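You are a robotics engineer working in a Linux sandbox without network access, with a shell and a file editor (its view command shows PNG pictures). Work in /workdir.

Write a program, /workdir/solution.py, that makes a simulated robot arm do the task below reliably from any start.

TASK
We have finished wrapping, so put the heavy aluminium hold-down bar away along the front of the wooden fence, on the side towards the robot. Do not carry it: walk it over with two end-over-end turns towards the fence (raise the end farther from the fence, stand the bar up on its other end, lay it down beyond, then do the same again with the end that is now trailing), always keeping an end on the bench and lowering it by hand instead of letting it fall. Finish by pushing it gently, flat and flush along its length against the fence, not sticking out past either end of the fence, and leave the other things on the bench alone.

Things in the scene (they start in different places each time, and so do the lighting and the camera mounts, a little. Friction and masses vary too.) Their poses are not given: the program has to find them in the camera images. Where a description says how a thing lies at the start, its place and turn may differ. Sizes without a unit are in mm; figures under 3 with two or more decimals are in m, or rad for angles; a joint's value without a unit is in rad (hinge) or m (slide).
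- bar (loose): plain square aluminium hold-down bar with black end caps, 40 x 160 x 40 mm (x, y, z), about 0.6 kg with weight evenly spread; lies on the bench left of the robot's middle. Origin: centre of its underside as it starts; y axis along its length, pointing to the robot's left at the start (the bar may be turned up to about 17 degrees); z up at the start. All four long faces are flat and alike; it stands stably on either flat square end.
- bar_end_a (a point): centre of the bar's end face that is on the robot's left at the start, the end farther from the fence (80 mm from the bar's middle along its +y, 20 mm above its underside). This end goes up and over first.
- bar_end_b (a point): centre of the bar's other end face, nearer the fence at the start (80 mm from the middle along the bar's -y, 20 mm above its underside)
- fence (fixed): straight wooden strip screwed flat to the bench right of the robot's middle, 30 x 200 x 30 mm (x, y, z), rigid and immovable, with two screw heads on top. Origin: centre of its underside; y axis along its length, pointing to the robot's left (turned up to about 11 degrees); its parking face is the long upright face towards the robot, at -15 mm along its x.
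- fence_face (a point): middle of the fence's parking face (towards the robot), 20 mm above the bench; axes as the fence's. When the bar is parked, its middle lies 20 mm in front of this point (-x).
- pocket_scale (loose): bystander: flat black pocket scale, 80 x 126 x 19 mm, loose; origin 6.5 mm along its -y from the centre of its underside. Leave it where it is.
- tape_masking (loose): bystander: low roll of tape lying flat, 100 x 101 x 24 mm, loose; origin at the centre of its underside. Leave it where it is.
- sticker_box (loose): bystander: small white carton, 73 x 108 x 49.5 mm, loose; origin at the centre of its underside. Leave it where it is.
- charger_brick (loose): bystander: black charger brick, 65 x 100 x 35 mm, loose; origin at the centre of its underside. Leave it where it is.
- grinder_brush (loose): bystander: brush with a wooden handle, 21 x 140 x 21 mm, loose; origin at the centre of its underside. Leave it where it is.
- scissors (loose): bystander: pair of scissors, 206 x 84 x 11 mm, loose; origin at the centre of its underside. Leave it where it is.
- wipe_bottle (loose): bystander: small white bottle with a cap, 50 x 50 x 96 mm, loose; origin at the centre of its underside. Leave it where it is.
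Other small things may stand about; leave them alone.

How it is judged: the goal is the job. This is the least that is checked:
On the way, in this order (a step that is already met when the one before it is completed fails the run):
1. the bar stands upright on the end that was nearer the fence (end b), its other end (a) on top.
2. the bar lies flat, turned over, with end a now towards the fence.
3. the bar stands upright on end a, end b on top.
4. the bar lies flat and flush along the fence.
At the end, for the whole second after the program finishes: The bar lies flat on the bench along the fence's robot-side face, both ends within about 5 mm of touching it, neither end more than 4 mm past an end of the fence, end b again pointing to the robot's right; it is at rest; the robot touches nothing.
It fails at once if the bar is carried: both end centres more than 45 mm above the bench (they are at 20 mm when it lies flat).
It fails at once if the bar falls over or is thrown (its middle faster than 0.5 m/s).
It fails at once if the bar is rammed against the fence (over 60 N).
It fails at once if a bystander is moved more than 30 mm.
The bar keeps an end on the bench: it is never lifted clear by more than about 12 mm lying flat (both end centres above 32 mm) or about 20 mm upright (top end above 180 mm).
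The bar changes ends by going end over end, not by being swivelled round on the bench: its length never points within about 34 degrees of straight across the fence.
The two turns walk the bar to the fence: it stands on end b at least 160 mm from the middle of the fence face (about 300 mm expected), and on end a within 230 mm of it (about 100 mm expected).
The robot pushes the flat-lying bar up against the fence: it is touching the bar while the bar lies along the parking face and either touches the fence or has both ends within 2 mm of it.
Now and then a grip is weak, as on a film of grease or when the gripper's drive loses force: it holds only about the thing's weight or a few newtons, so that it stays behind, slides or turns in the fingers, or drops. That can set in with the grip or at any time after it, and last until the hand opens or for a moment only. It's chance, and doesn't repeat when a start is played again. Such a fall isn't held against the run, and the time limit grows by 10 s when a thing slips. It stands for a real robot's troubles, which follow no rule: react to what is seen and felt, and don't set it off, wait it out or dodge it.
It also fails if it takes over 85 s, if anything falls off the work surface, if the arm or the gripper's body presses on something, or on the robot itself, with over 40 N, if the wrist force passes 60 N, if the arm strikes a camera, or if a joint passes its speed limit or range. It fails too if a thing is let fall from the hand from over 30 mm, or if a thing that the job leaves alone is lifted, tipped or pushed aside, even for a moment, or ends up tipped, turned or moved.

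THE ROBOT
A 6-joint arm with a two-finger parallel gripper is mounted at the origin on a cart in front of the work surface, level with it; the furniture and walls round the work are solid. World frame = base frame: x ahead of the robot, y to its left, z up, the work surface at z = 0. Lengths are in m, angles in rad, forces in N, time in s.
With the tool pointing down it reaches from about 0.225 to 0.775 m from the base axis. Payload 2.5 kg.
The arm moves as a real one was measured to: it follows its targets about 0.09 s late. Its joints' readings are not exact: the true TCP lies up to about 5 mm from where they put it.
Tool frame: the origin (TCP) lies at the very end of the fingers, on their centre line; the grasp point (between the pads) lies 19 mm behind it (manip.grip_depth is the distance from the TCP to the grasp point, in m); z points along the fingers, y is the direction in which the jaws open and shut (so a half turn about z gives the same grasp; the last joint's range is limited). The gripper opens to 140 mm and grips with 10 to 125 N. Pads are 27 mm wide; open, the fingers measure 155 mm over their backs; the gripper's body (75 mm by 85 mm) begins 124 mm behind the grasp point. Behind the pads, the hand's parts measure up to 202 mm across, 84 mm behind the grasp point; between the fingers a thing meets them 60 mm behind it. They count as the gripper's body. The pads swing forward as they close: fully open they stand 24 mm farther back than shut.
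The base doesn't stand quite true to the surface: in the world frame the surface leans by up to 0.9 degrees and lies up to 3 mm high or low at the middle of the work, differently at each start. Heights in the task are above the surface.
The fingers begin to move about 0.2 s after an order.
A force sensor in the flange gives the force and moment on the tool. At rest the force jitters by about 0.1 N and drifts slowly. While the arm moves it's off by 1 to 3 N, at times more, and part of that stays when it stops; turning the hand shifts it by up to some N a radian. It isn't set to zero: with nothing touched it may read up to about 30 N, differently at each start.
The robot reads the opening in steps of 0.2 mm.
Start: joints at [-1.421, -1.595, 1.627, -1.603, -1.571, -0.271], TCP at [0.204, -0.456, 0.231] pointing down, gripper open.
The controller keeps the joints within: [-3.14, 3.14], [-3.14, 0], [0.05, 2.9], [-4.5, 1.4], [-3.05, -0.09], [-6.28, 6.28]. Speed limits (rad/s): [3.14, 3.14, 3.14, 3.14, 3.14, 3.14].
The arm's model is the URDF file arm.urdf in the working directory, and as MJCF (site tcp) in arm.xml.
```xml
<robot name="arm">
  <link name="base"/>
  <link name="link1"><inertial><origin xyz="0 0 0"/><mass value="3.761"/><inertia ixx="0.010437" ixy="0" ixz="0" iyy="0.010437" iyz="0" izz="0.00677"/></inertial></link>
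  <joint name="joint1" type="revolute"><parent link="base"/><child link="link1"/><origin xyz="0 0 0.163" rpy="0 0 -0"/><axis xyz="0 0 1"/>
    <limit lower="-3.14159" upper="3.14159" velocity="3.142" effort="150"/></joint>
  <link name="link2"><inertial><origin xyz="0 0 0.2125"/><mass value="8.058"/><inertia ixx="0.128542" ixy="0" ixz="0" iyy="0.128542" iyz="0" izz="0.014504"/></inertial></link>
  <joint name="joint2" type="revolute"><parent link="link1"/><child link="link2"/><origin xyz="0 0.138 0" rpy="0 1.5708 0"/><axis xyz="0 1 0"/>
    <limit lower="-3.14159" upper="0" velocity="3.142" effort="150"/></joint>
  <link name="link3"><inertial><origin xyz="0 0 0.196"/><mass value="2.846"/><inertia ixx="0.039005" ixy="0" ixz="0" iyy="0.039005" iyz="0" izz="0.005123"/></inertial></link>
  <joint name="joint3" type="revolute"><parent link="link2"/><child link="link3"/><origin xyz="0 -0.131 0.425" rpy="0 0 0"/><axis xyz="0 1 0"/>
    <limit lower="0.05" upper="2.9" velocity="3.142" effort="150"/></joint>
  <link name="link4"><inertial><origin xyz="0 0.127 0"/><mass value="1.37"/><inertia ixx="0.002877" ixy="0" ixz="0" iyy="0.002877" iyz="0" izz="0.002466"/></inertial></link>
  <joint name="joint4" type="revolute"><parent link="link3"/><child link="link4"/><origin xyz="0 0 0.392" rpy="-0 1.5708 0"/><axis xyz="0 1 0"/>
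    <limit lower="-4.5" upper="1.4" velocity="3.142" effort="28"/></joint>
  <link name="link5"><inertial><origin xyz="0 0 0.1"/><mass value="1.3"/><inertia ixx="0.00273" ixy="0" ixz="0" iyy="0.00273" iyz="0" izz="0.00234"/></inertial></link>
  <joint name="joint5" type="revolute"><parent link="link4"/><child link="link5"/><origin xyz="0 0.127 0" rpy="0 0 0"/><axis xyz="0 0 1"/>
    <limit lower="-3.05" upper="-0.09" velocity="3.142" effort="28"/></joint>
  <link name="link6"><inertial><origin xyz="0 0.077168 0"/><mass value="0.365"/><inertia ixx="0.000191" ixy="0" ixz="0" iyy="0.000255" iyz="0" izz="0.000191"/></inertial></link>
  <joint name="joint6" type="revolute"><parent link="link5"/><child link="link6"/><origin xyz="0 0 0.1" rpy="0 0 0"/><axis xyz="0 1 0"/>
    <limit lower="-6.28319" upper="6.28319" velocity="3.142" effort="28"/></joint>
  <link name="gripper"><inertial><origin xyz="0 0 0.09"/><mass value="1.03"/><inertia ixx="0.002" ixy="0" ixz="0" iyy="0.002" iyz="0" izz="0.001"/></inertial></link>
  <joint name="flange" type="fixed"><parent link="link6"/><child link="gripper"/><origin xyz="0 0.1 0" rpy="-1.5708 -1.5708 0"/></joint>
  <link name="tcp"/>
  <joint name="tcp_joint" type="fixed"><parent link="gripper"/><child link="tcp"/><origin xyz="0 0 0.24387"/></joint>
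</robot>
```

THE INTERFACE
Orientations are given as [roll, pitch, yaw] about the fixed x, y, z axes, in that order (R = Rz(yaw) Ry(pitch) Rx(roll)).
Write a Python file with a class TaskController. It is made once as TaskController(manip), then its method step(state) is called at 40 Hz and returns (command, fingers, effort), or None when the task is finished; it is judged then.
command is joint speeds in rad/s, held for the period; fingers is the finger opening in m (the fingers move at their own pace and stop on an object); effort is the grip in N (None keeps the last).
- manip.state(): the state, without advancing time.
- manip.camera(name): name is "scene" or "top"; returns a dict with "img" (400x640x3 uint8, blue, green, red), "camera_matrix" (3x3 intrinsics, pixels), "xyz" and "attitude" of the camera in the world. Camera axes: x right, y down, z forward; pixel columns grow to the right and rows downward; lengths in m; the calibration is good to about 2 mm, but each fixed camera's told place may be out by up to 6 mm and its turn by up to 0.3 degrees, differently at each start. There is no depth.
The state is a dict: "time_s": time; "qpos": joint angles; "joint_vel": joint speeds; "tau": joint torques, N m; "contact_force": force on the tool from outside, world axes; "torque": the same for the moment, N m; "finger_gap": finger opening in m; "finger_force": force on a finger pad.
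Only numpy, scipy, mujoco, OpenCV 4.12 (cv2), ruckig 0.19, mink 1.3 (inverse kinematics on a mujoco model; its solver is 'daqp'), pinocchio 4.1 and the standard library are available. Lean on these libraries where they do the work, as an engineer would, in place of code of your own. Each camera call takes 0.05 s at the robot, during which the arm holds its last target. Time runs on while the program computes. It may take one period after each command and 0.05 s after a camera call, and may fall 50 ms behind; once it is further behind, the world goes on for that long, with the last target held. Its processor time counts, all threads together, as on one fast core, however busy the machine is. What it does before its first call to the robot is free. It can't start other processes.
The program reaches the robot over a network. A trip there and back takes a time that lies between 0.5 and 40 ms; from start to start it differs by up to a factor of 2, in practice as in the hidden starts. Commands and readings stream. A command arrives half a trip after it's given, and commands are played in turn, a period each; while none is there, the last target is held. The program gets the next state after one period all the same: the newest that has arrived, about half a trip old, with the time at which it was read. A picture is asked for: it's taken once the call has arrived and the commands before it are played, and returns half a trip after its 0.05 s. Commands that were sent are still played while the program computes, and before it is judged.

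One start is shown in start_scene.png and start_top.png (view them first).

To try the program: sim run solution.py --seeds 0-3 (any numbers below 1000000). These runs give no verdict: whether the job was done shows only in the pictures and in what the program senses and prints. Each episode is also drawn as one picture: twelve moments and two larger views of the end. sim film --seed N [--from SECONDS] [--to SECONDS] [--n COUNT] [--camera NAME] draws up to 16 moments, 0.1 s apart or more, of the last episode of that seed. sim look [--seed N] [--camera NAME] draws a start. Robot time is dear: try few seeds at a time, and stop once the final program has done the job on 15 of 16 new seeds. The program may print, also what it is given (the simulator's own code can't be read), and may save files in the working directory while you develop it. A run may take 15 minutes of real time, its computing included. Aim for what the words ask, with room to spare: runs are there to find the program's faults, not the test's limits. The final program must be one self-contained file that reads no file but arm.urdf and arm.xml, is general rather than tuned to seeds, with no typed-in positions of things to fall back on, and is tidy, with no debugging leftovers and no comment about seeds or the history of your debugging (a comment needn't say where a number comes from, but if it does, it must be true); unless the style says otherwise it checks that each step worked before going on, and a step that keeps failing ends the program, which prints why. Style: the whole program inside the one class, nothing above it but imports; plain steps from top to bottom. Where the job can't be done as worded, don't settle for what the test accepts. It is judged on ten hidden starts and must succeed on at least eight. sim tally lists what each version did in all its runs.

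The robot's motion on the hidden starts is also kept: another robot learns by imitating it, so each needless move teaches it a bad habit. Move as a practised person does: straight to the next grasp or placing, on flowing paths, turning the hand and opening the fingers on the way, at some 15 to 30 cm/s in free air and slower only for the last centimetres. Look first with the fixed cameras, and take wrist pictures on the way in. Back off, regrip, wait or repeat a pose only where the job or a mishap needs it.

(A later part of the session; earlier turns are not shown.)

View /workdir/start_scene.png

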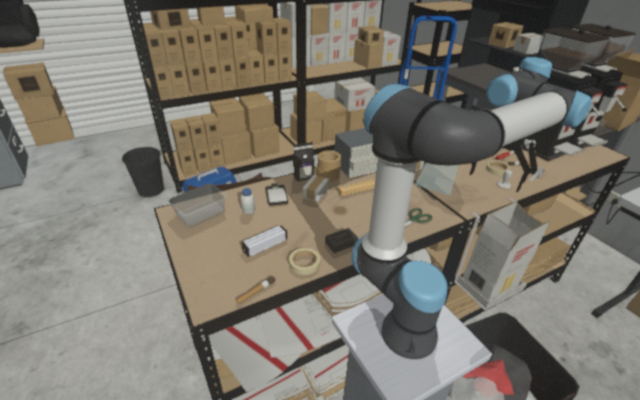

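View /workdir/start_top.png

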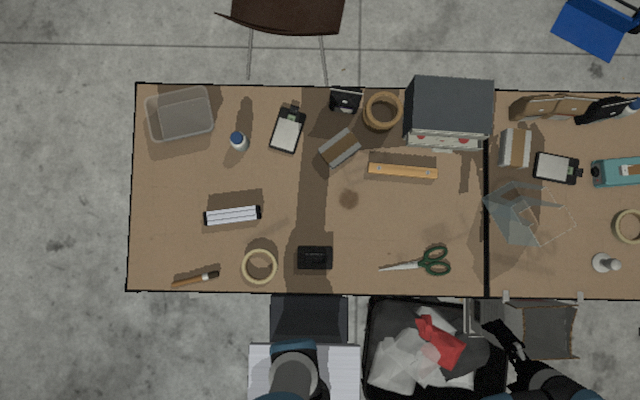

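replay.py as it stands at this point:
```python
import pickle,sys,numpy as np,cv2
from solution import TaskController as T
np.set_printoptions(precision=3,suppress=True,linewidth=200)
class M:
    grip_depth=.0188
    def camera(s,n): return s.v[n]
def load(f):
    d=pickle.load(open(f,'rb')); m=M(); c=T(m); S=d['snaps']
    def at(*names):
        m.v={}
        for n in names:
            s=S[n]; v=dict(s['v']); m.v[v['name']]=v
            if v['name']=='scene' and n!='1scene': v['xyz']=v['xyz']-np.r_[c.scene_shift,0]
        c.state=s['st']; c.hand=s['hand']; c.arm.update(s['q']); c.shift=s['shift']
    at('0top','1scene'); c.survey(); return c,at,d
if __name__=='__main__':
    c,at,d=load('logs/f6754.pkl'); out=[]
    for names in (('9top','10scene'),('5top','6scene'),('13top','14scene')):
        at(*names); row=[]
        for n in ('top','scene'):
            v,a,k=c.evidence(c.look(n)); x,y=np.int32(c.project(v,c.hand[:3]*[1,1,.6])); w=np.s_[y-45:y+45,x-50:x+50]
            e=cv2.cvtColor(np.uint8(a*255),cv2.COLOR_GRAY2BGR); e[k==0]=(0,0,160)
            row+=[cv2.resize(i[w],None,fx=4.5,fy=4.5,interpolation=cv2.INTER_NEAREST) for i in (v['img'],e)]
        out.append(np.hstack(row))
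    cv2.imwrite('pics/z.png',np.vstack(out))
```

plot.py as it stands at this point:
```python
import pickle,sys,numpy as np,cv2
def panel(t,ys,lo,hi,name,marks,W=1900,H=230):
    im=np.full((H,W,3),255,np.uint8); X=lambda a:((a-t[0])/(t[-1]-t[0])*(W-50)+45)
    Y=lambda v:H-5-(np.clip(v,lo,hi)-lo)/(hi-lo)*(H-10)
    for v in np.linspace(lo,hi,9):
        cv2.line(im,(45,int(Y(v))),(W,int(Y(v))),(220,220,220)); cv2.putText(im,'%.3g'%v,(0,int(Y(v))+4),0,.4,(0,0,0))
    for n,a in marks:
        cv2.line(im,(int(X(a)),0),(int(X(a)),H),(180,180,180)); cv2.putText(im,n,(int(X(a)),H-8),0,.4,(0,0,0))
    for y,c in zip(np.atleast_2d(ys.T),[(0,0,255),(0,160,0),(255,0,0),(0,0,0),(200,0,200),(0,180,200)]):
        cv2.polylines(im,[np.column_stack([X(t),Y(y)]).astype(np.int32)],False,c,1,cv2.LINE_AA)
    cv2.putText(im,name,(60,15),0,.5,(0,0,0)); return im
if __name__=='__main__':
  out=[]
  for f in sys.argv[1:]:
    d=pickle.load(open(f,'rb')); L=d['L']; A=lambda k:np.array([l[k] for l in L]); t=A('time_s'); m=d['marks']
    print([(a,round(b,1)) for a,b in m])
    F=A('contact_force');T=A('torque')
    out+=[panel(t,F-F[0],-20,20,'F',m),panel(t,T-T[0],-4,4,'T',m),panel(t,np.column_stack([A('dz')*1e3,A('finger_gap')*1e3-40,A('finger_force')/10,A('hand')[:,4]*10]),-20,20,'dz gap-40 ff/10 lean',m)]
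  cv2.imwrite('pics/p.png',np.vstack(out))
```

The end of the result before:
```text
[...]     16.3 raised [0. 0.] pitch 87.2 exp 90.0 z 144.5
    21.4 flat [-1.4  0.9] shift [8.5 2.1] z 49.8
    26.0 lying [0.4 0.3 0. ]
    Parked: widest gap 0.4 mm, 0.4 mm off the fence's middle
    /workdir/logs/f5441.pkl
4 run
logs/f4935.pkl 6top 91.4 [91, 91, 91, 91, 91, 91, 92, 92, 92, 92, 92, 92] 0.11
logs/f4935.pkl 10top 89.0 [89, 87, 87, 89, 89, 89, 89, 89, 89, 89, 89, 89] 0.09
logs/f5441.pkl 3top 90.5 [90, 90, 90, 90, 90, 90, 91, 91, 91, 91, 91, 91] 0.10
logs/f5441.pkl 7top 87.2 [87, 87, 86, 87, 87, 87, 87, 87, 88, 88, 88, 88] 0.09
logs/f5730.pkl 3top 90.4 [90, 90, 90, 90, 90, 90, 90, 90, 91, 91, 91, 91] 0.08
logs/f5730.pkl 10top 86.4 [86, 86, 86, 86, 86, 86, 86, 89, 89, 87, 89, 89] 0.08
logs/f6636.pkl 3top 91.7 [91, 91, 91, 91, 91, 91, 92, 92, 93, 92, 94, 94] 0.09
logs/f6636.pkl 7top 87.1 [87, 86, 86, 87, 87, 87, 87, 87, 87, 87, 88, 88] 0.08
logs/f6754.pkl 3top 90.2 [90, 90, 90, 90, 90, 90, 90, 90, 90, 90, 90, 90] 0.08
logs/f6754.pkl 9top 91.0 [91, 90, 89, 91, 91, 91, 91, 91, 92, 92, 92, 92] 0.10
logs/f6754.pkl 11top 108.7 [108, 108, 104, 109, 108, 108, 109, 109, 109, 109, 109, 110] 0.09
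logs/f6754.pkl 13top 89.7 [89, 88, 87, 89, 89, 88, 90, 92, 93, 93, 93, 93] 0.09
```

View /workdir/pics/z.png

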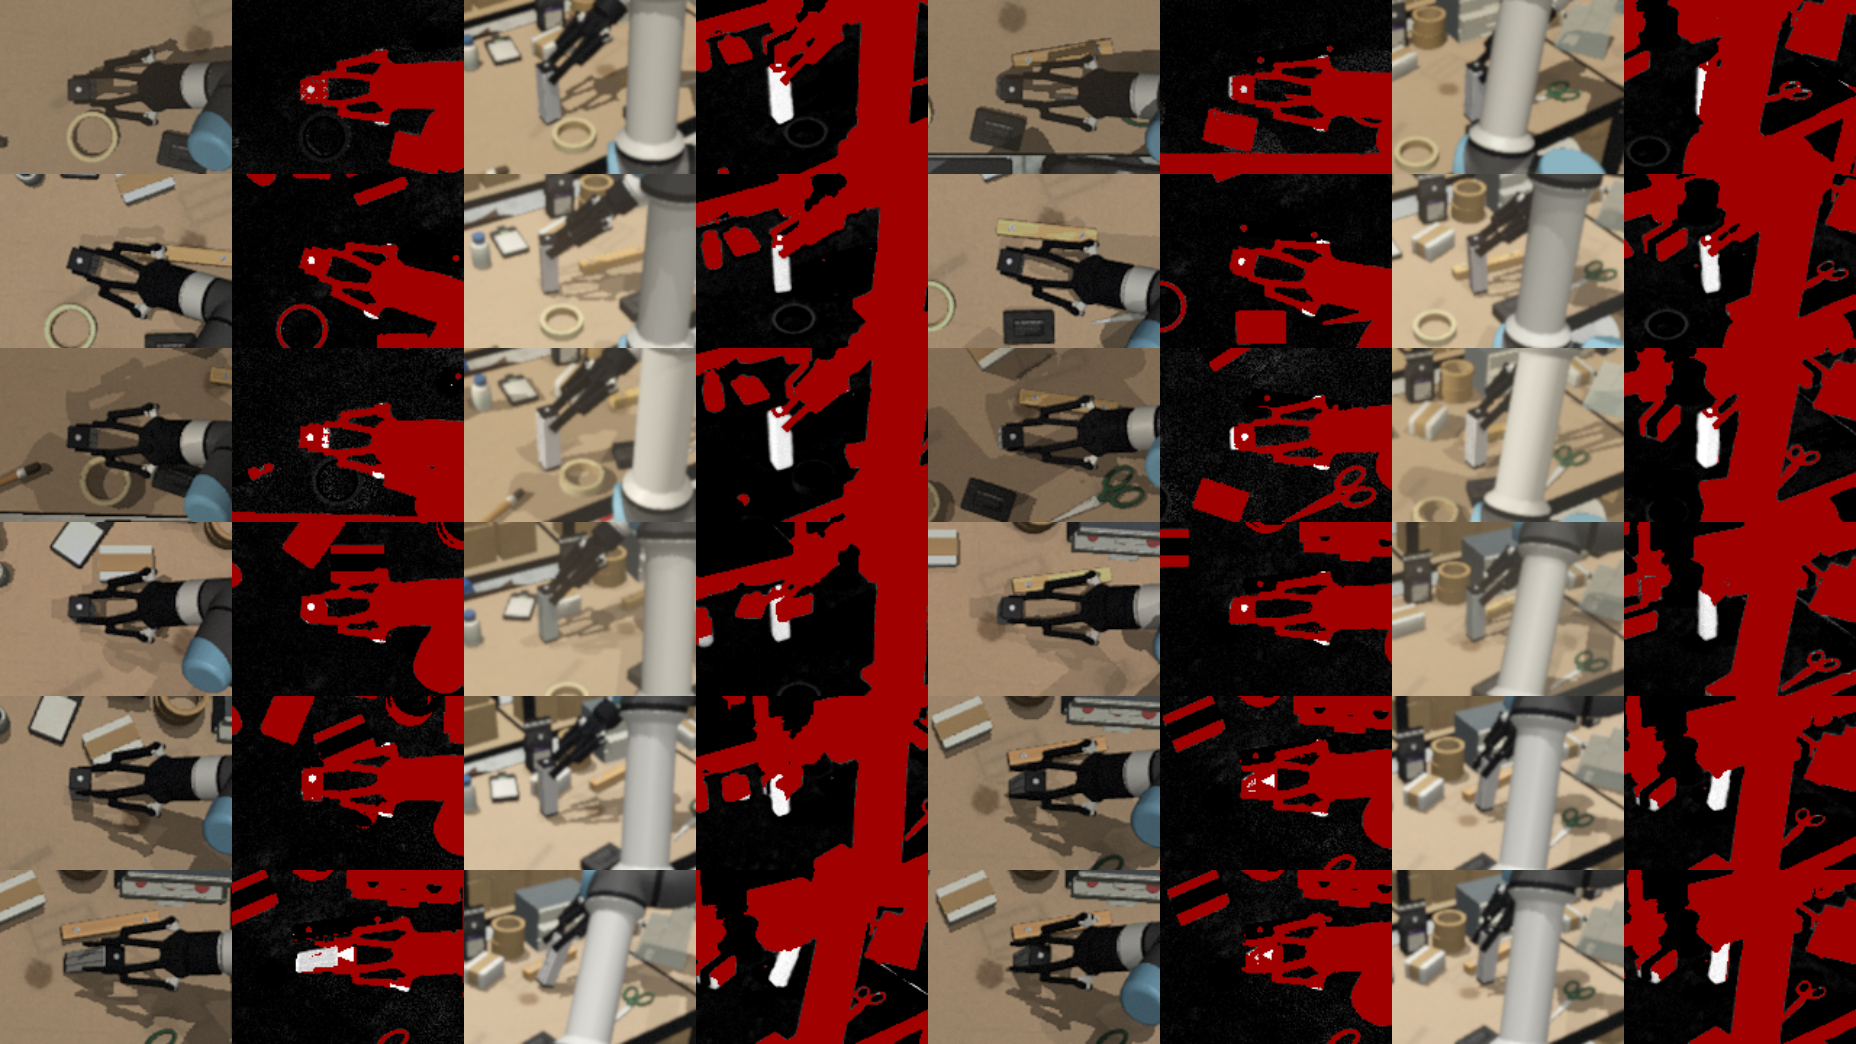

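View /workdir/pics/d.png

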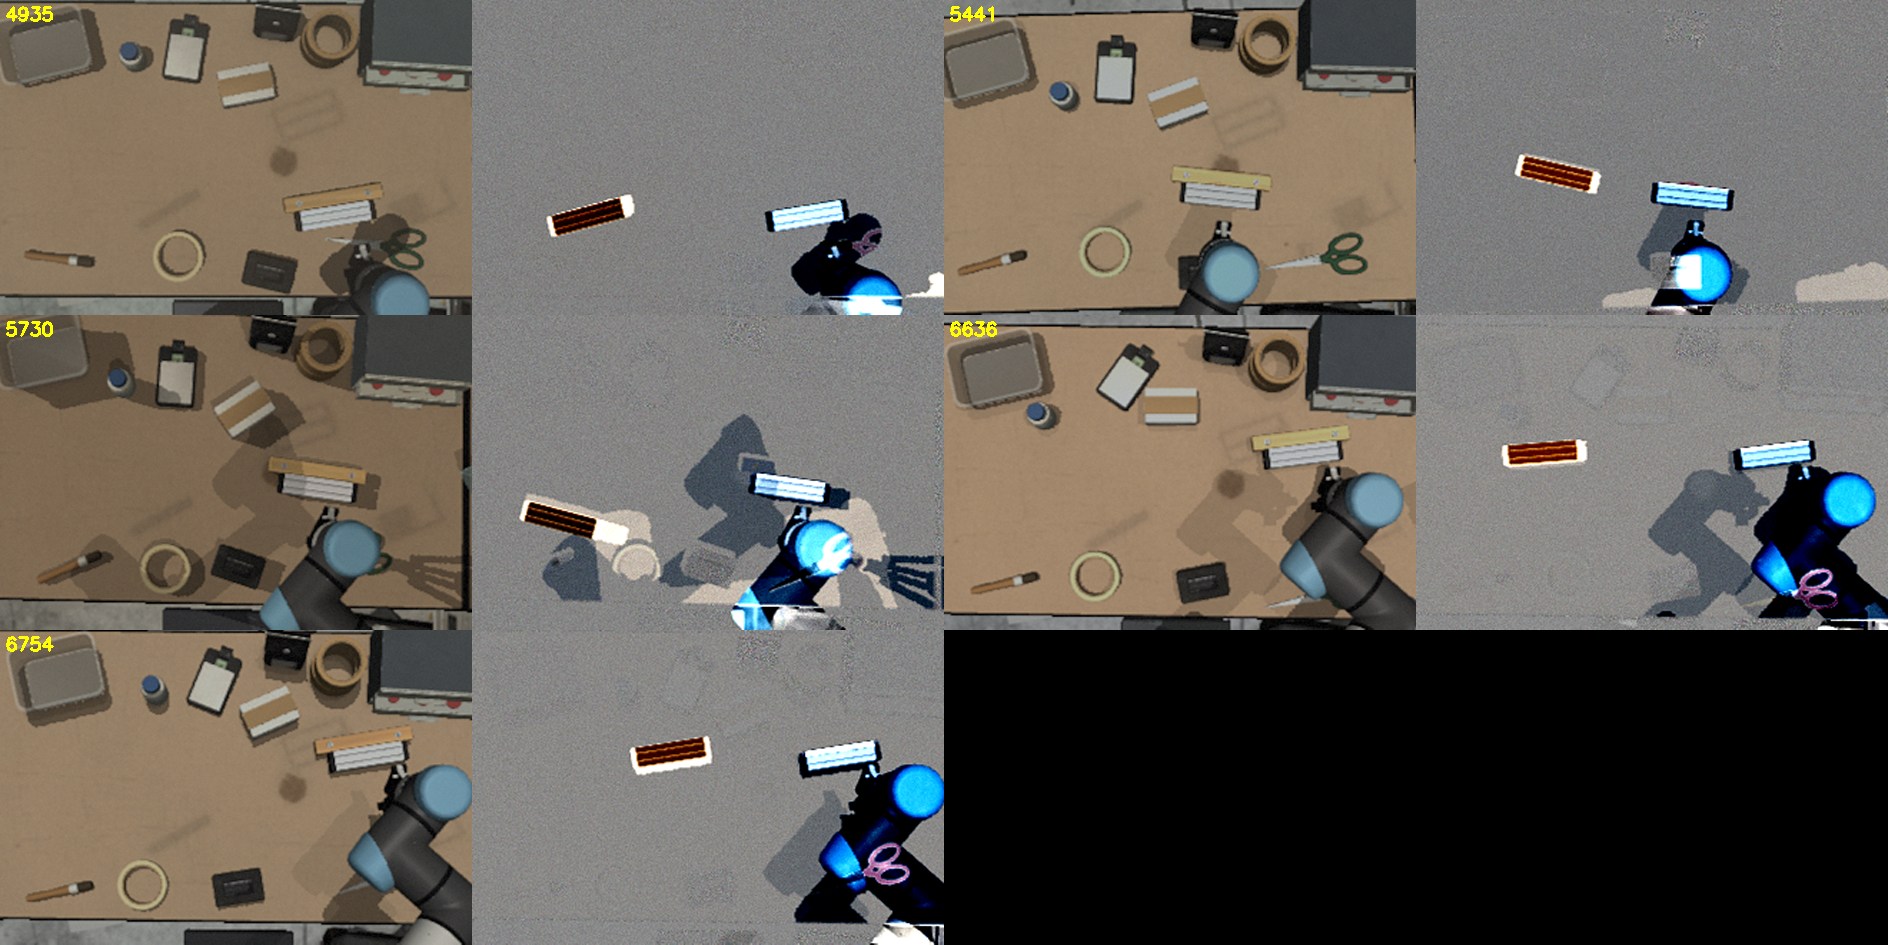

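```bash
cd /workdir; cat > tz.py <<'E'
from replay import *
for f in sys.argv[1:]:
    c,at,d=load(f); S=d['snaps']; N=list(S)[:-1]
    for i,(a,b) in enumerate(zip(N,N[1:])):
        if i<2 or not b.endswith('scene') or S[a]['hand'][2]<.125 or S[a]['hand'][4]<.5: continue
        at(a,b); h=S[a]['hand']; ah=c.ahead_of(h[3]); lf=c.left_of(h[3]); e=np.r_[h[:2]-.013*ah[:2],h[3]]
        ev=[c.evidence(c.look('top'))]
        p=c.fit(ev,lambda p:c.corners(e+p[0]*ah+p[1]*lf,c.BAR,np.pi/2),np.zeros(2))*1e3
        nxt=S[N[i+2]]['hand'][2]*1e3; lift=h[2]*1e3-136
        print(f,a,'d %.1f lat %.1f lift %.1f'%(p[0],p[1],lift),'pred %.1f actual %.1f'%(33+lift+p[0],nxt))
E
python tz.py logs/*; python plot.py logs/f5441.pkl logs/f5730.pkl
```

View /workdir/pics/p.png

```text
logs/f4935.pkl 6top d 3.1 lat -0.2 lift 1.7 pred 37.8 actual 37.3
logs/f4935.pkl 10top d -0.1 lat 0.8 lift 0.9 pred 33.7 actual 33.7
logs/f5441.pkl 3top d 5.2 lat -1.4 lift 1.4 pred 39.6 actual 39.9
logs/f5441.pkl 7top d 3.0 lat -0.3 lift 8.5 pred 44.5 actual 49.8
logs/f5730.pkl 3top d 3.2 lat -2.6 lift -3.3 pred 32.9 actual 37.0
logs/f5730.pkl 10top d 0.4 lat -2.8 lift 2.8 pred 36.2 actual 40.2
logs/f6636.pkl 3top d 2.9 lat -2.0 lift -0.2 pred 35.7 actual 29.6
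logs/f6636.pkl 7top d 1.5 lat -2.1 lift -2.7 pred 31.7 actual 34.8
logs/f6754.pkl 3top d -1.3 lat -3.4 lift -1.5 pred 30.2 actual 56.8
logs/f6754.pkl 9top d 38.6 lat -1.0 lift 1.2 pred 72.8 actual 139.7
logs/f6754.pkl 11top d 10.2 lat -2.6 lift 3.7 pred 46.8 actual 134.3
logs/f6754.pkl 13top d 42.5 lat -2.3 lift -1.7 pred 73.9 actual 137.6
[('grip', 0.0), ('swing', 4.5), ('rel', 6.7), ('grip', 7.0), ('swing', 9.0), ('rel', 11.7), ('grip', 12.0), ('swing', 13.7), ('rel', 16.3), ('grip', 16.7), ('swing', 18.8), ('rel', 21.4), ('push', 21.8)]
[('grip', 0.0), ('swing', 4.5), ('rel', 6.6), ('grip', 7.0), ('swing', 9.0), ('rel', 11.9), ('grip', 12.3), ('swing', 14.0), ('rel', 14.4), ('grip', 14.7), ('swing', 15.3), ('rel', 17.5), ('grip', 17.8), ('swing', 19.9), ('rel', 22.6), ('push', 22.9)]
```

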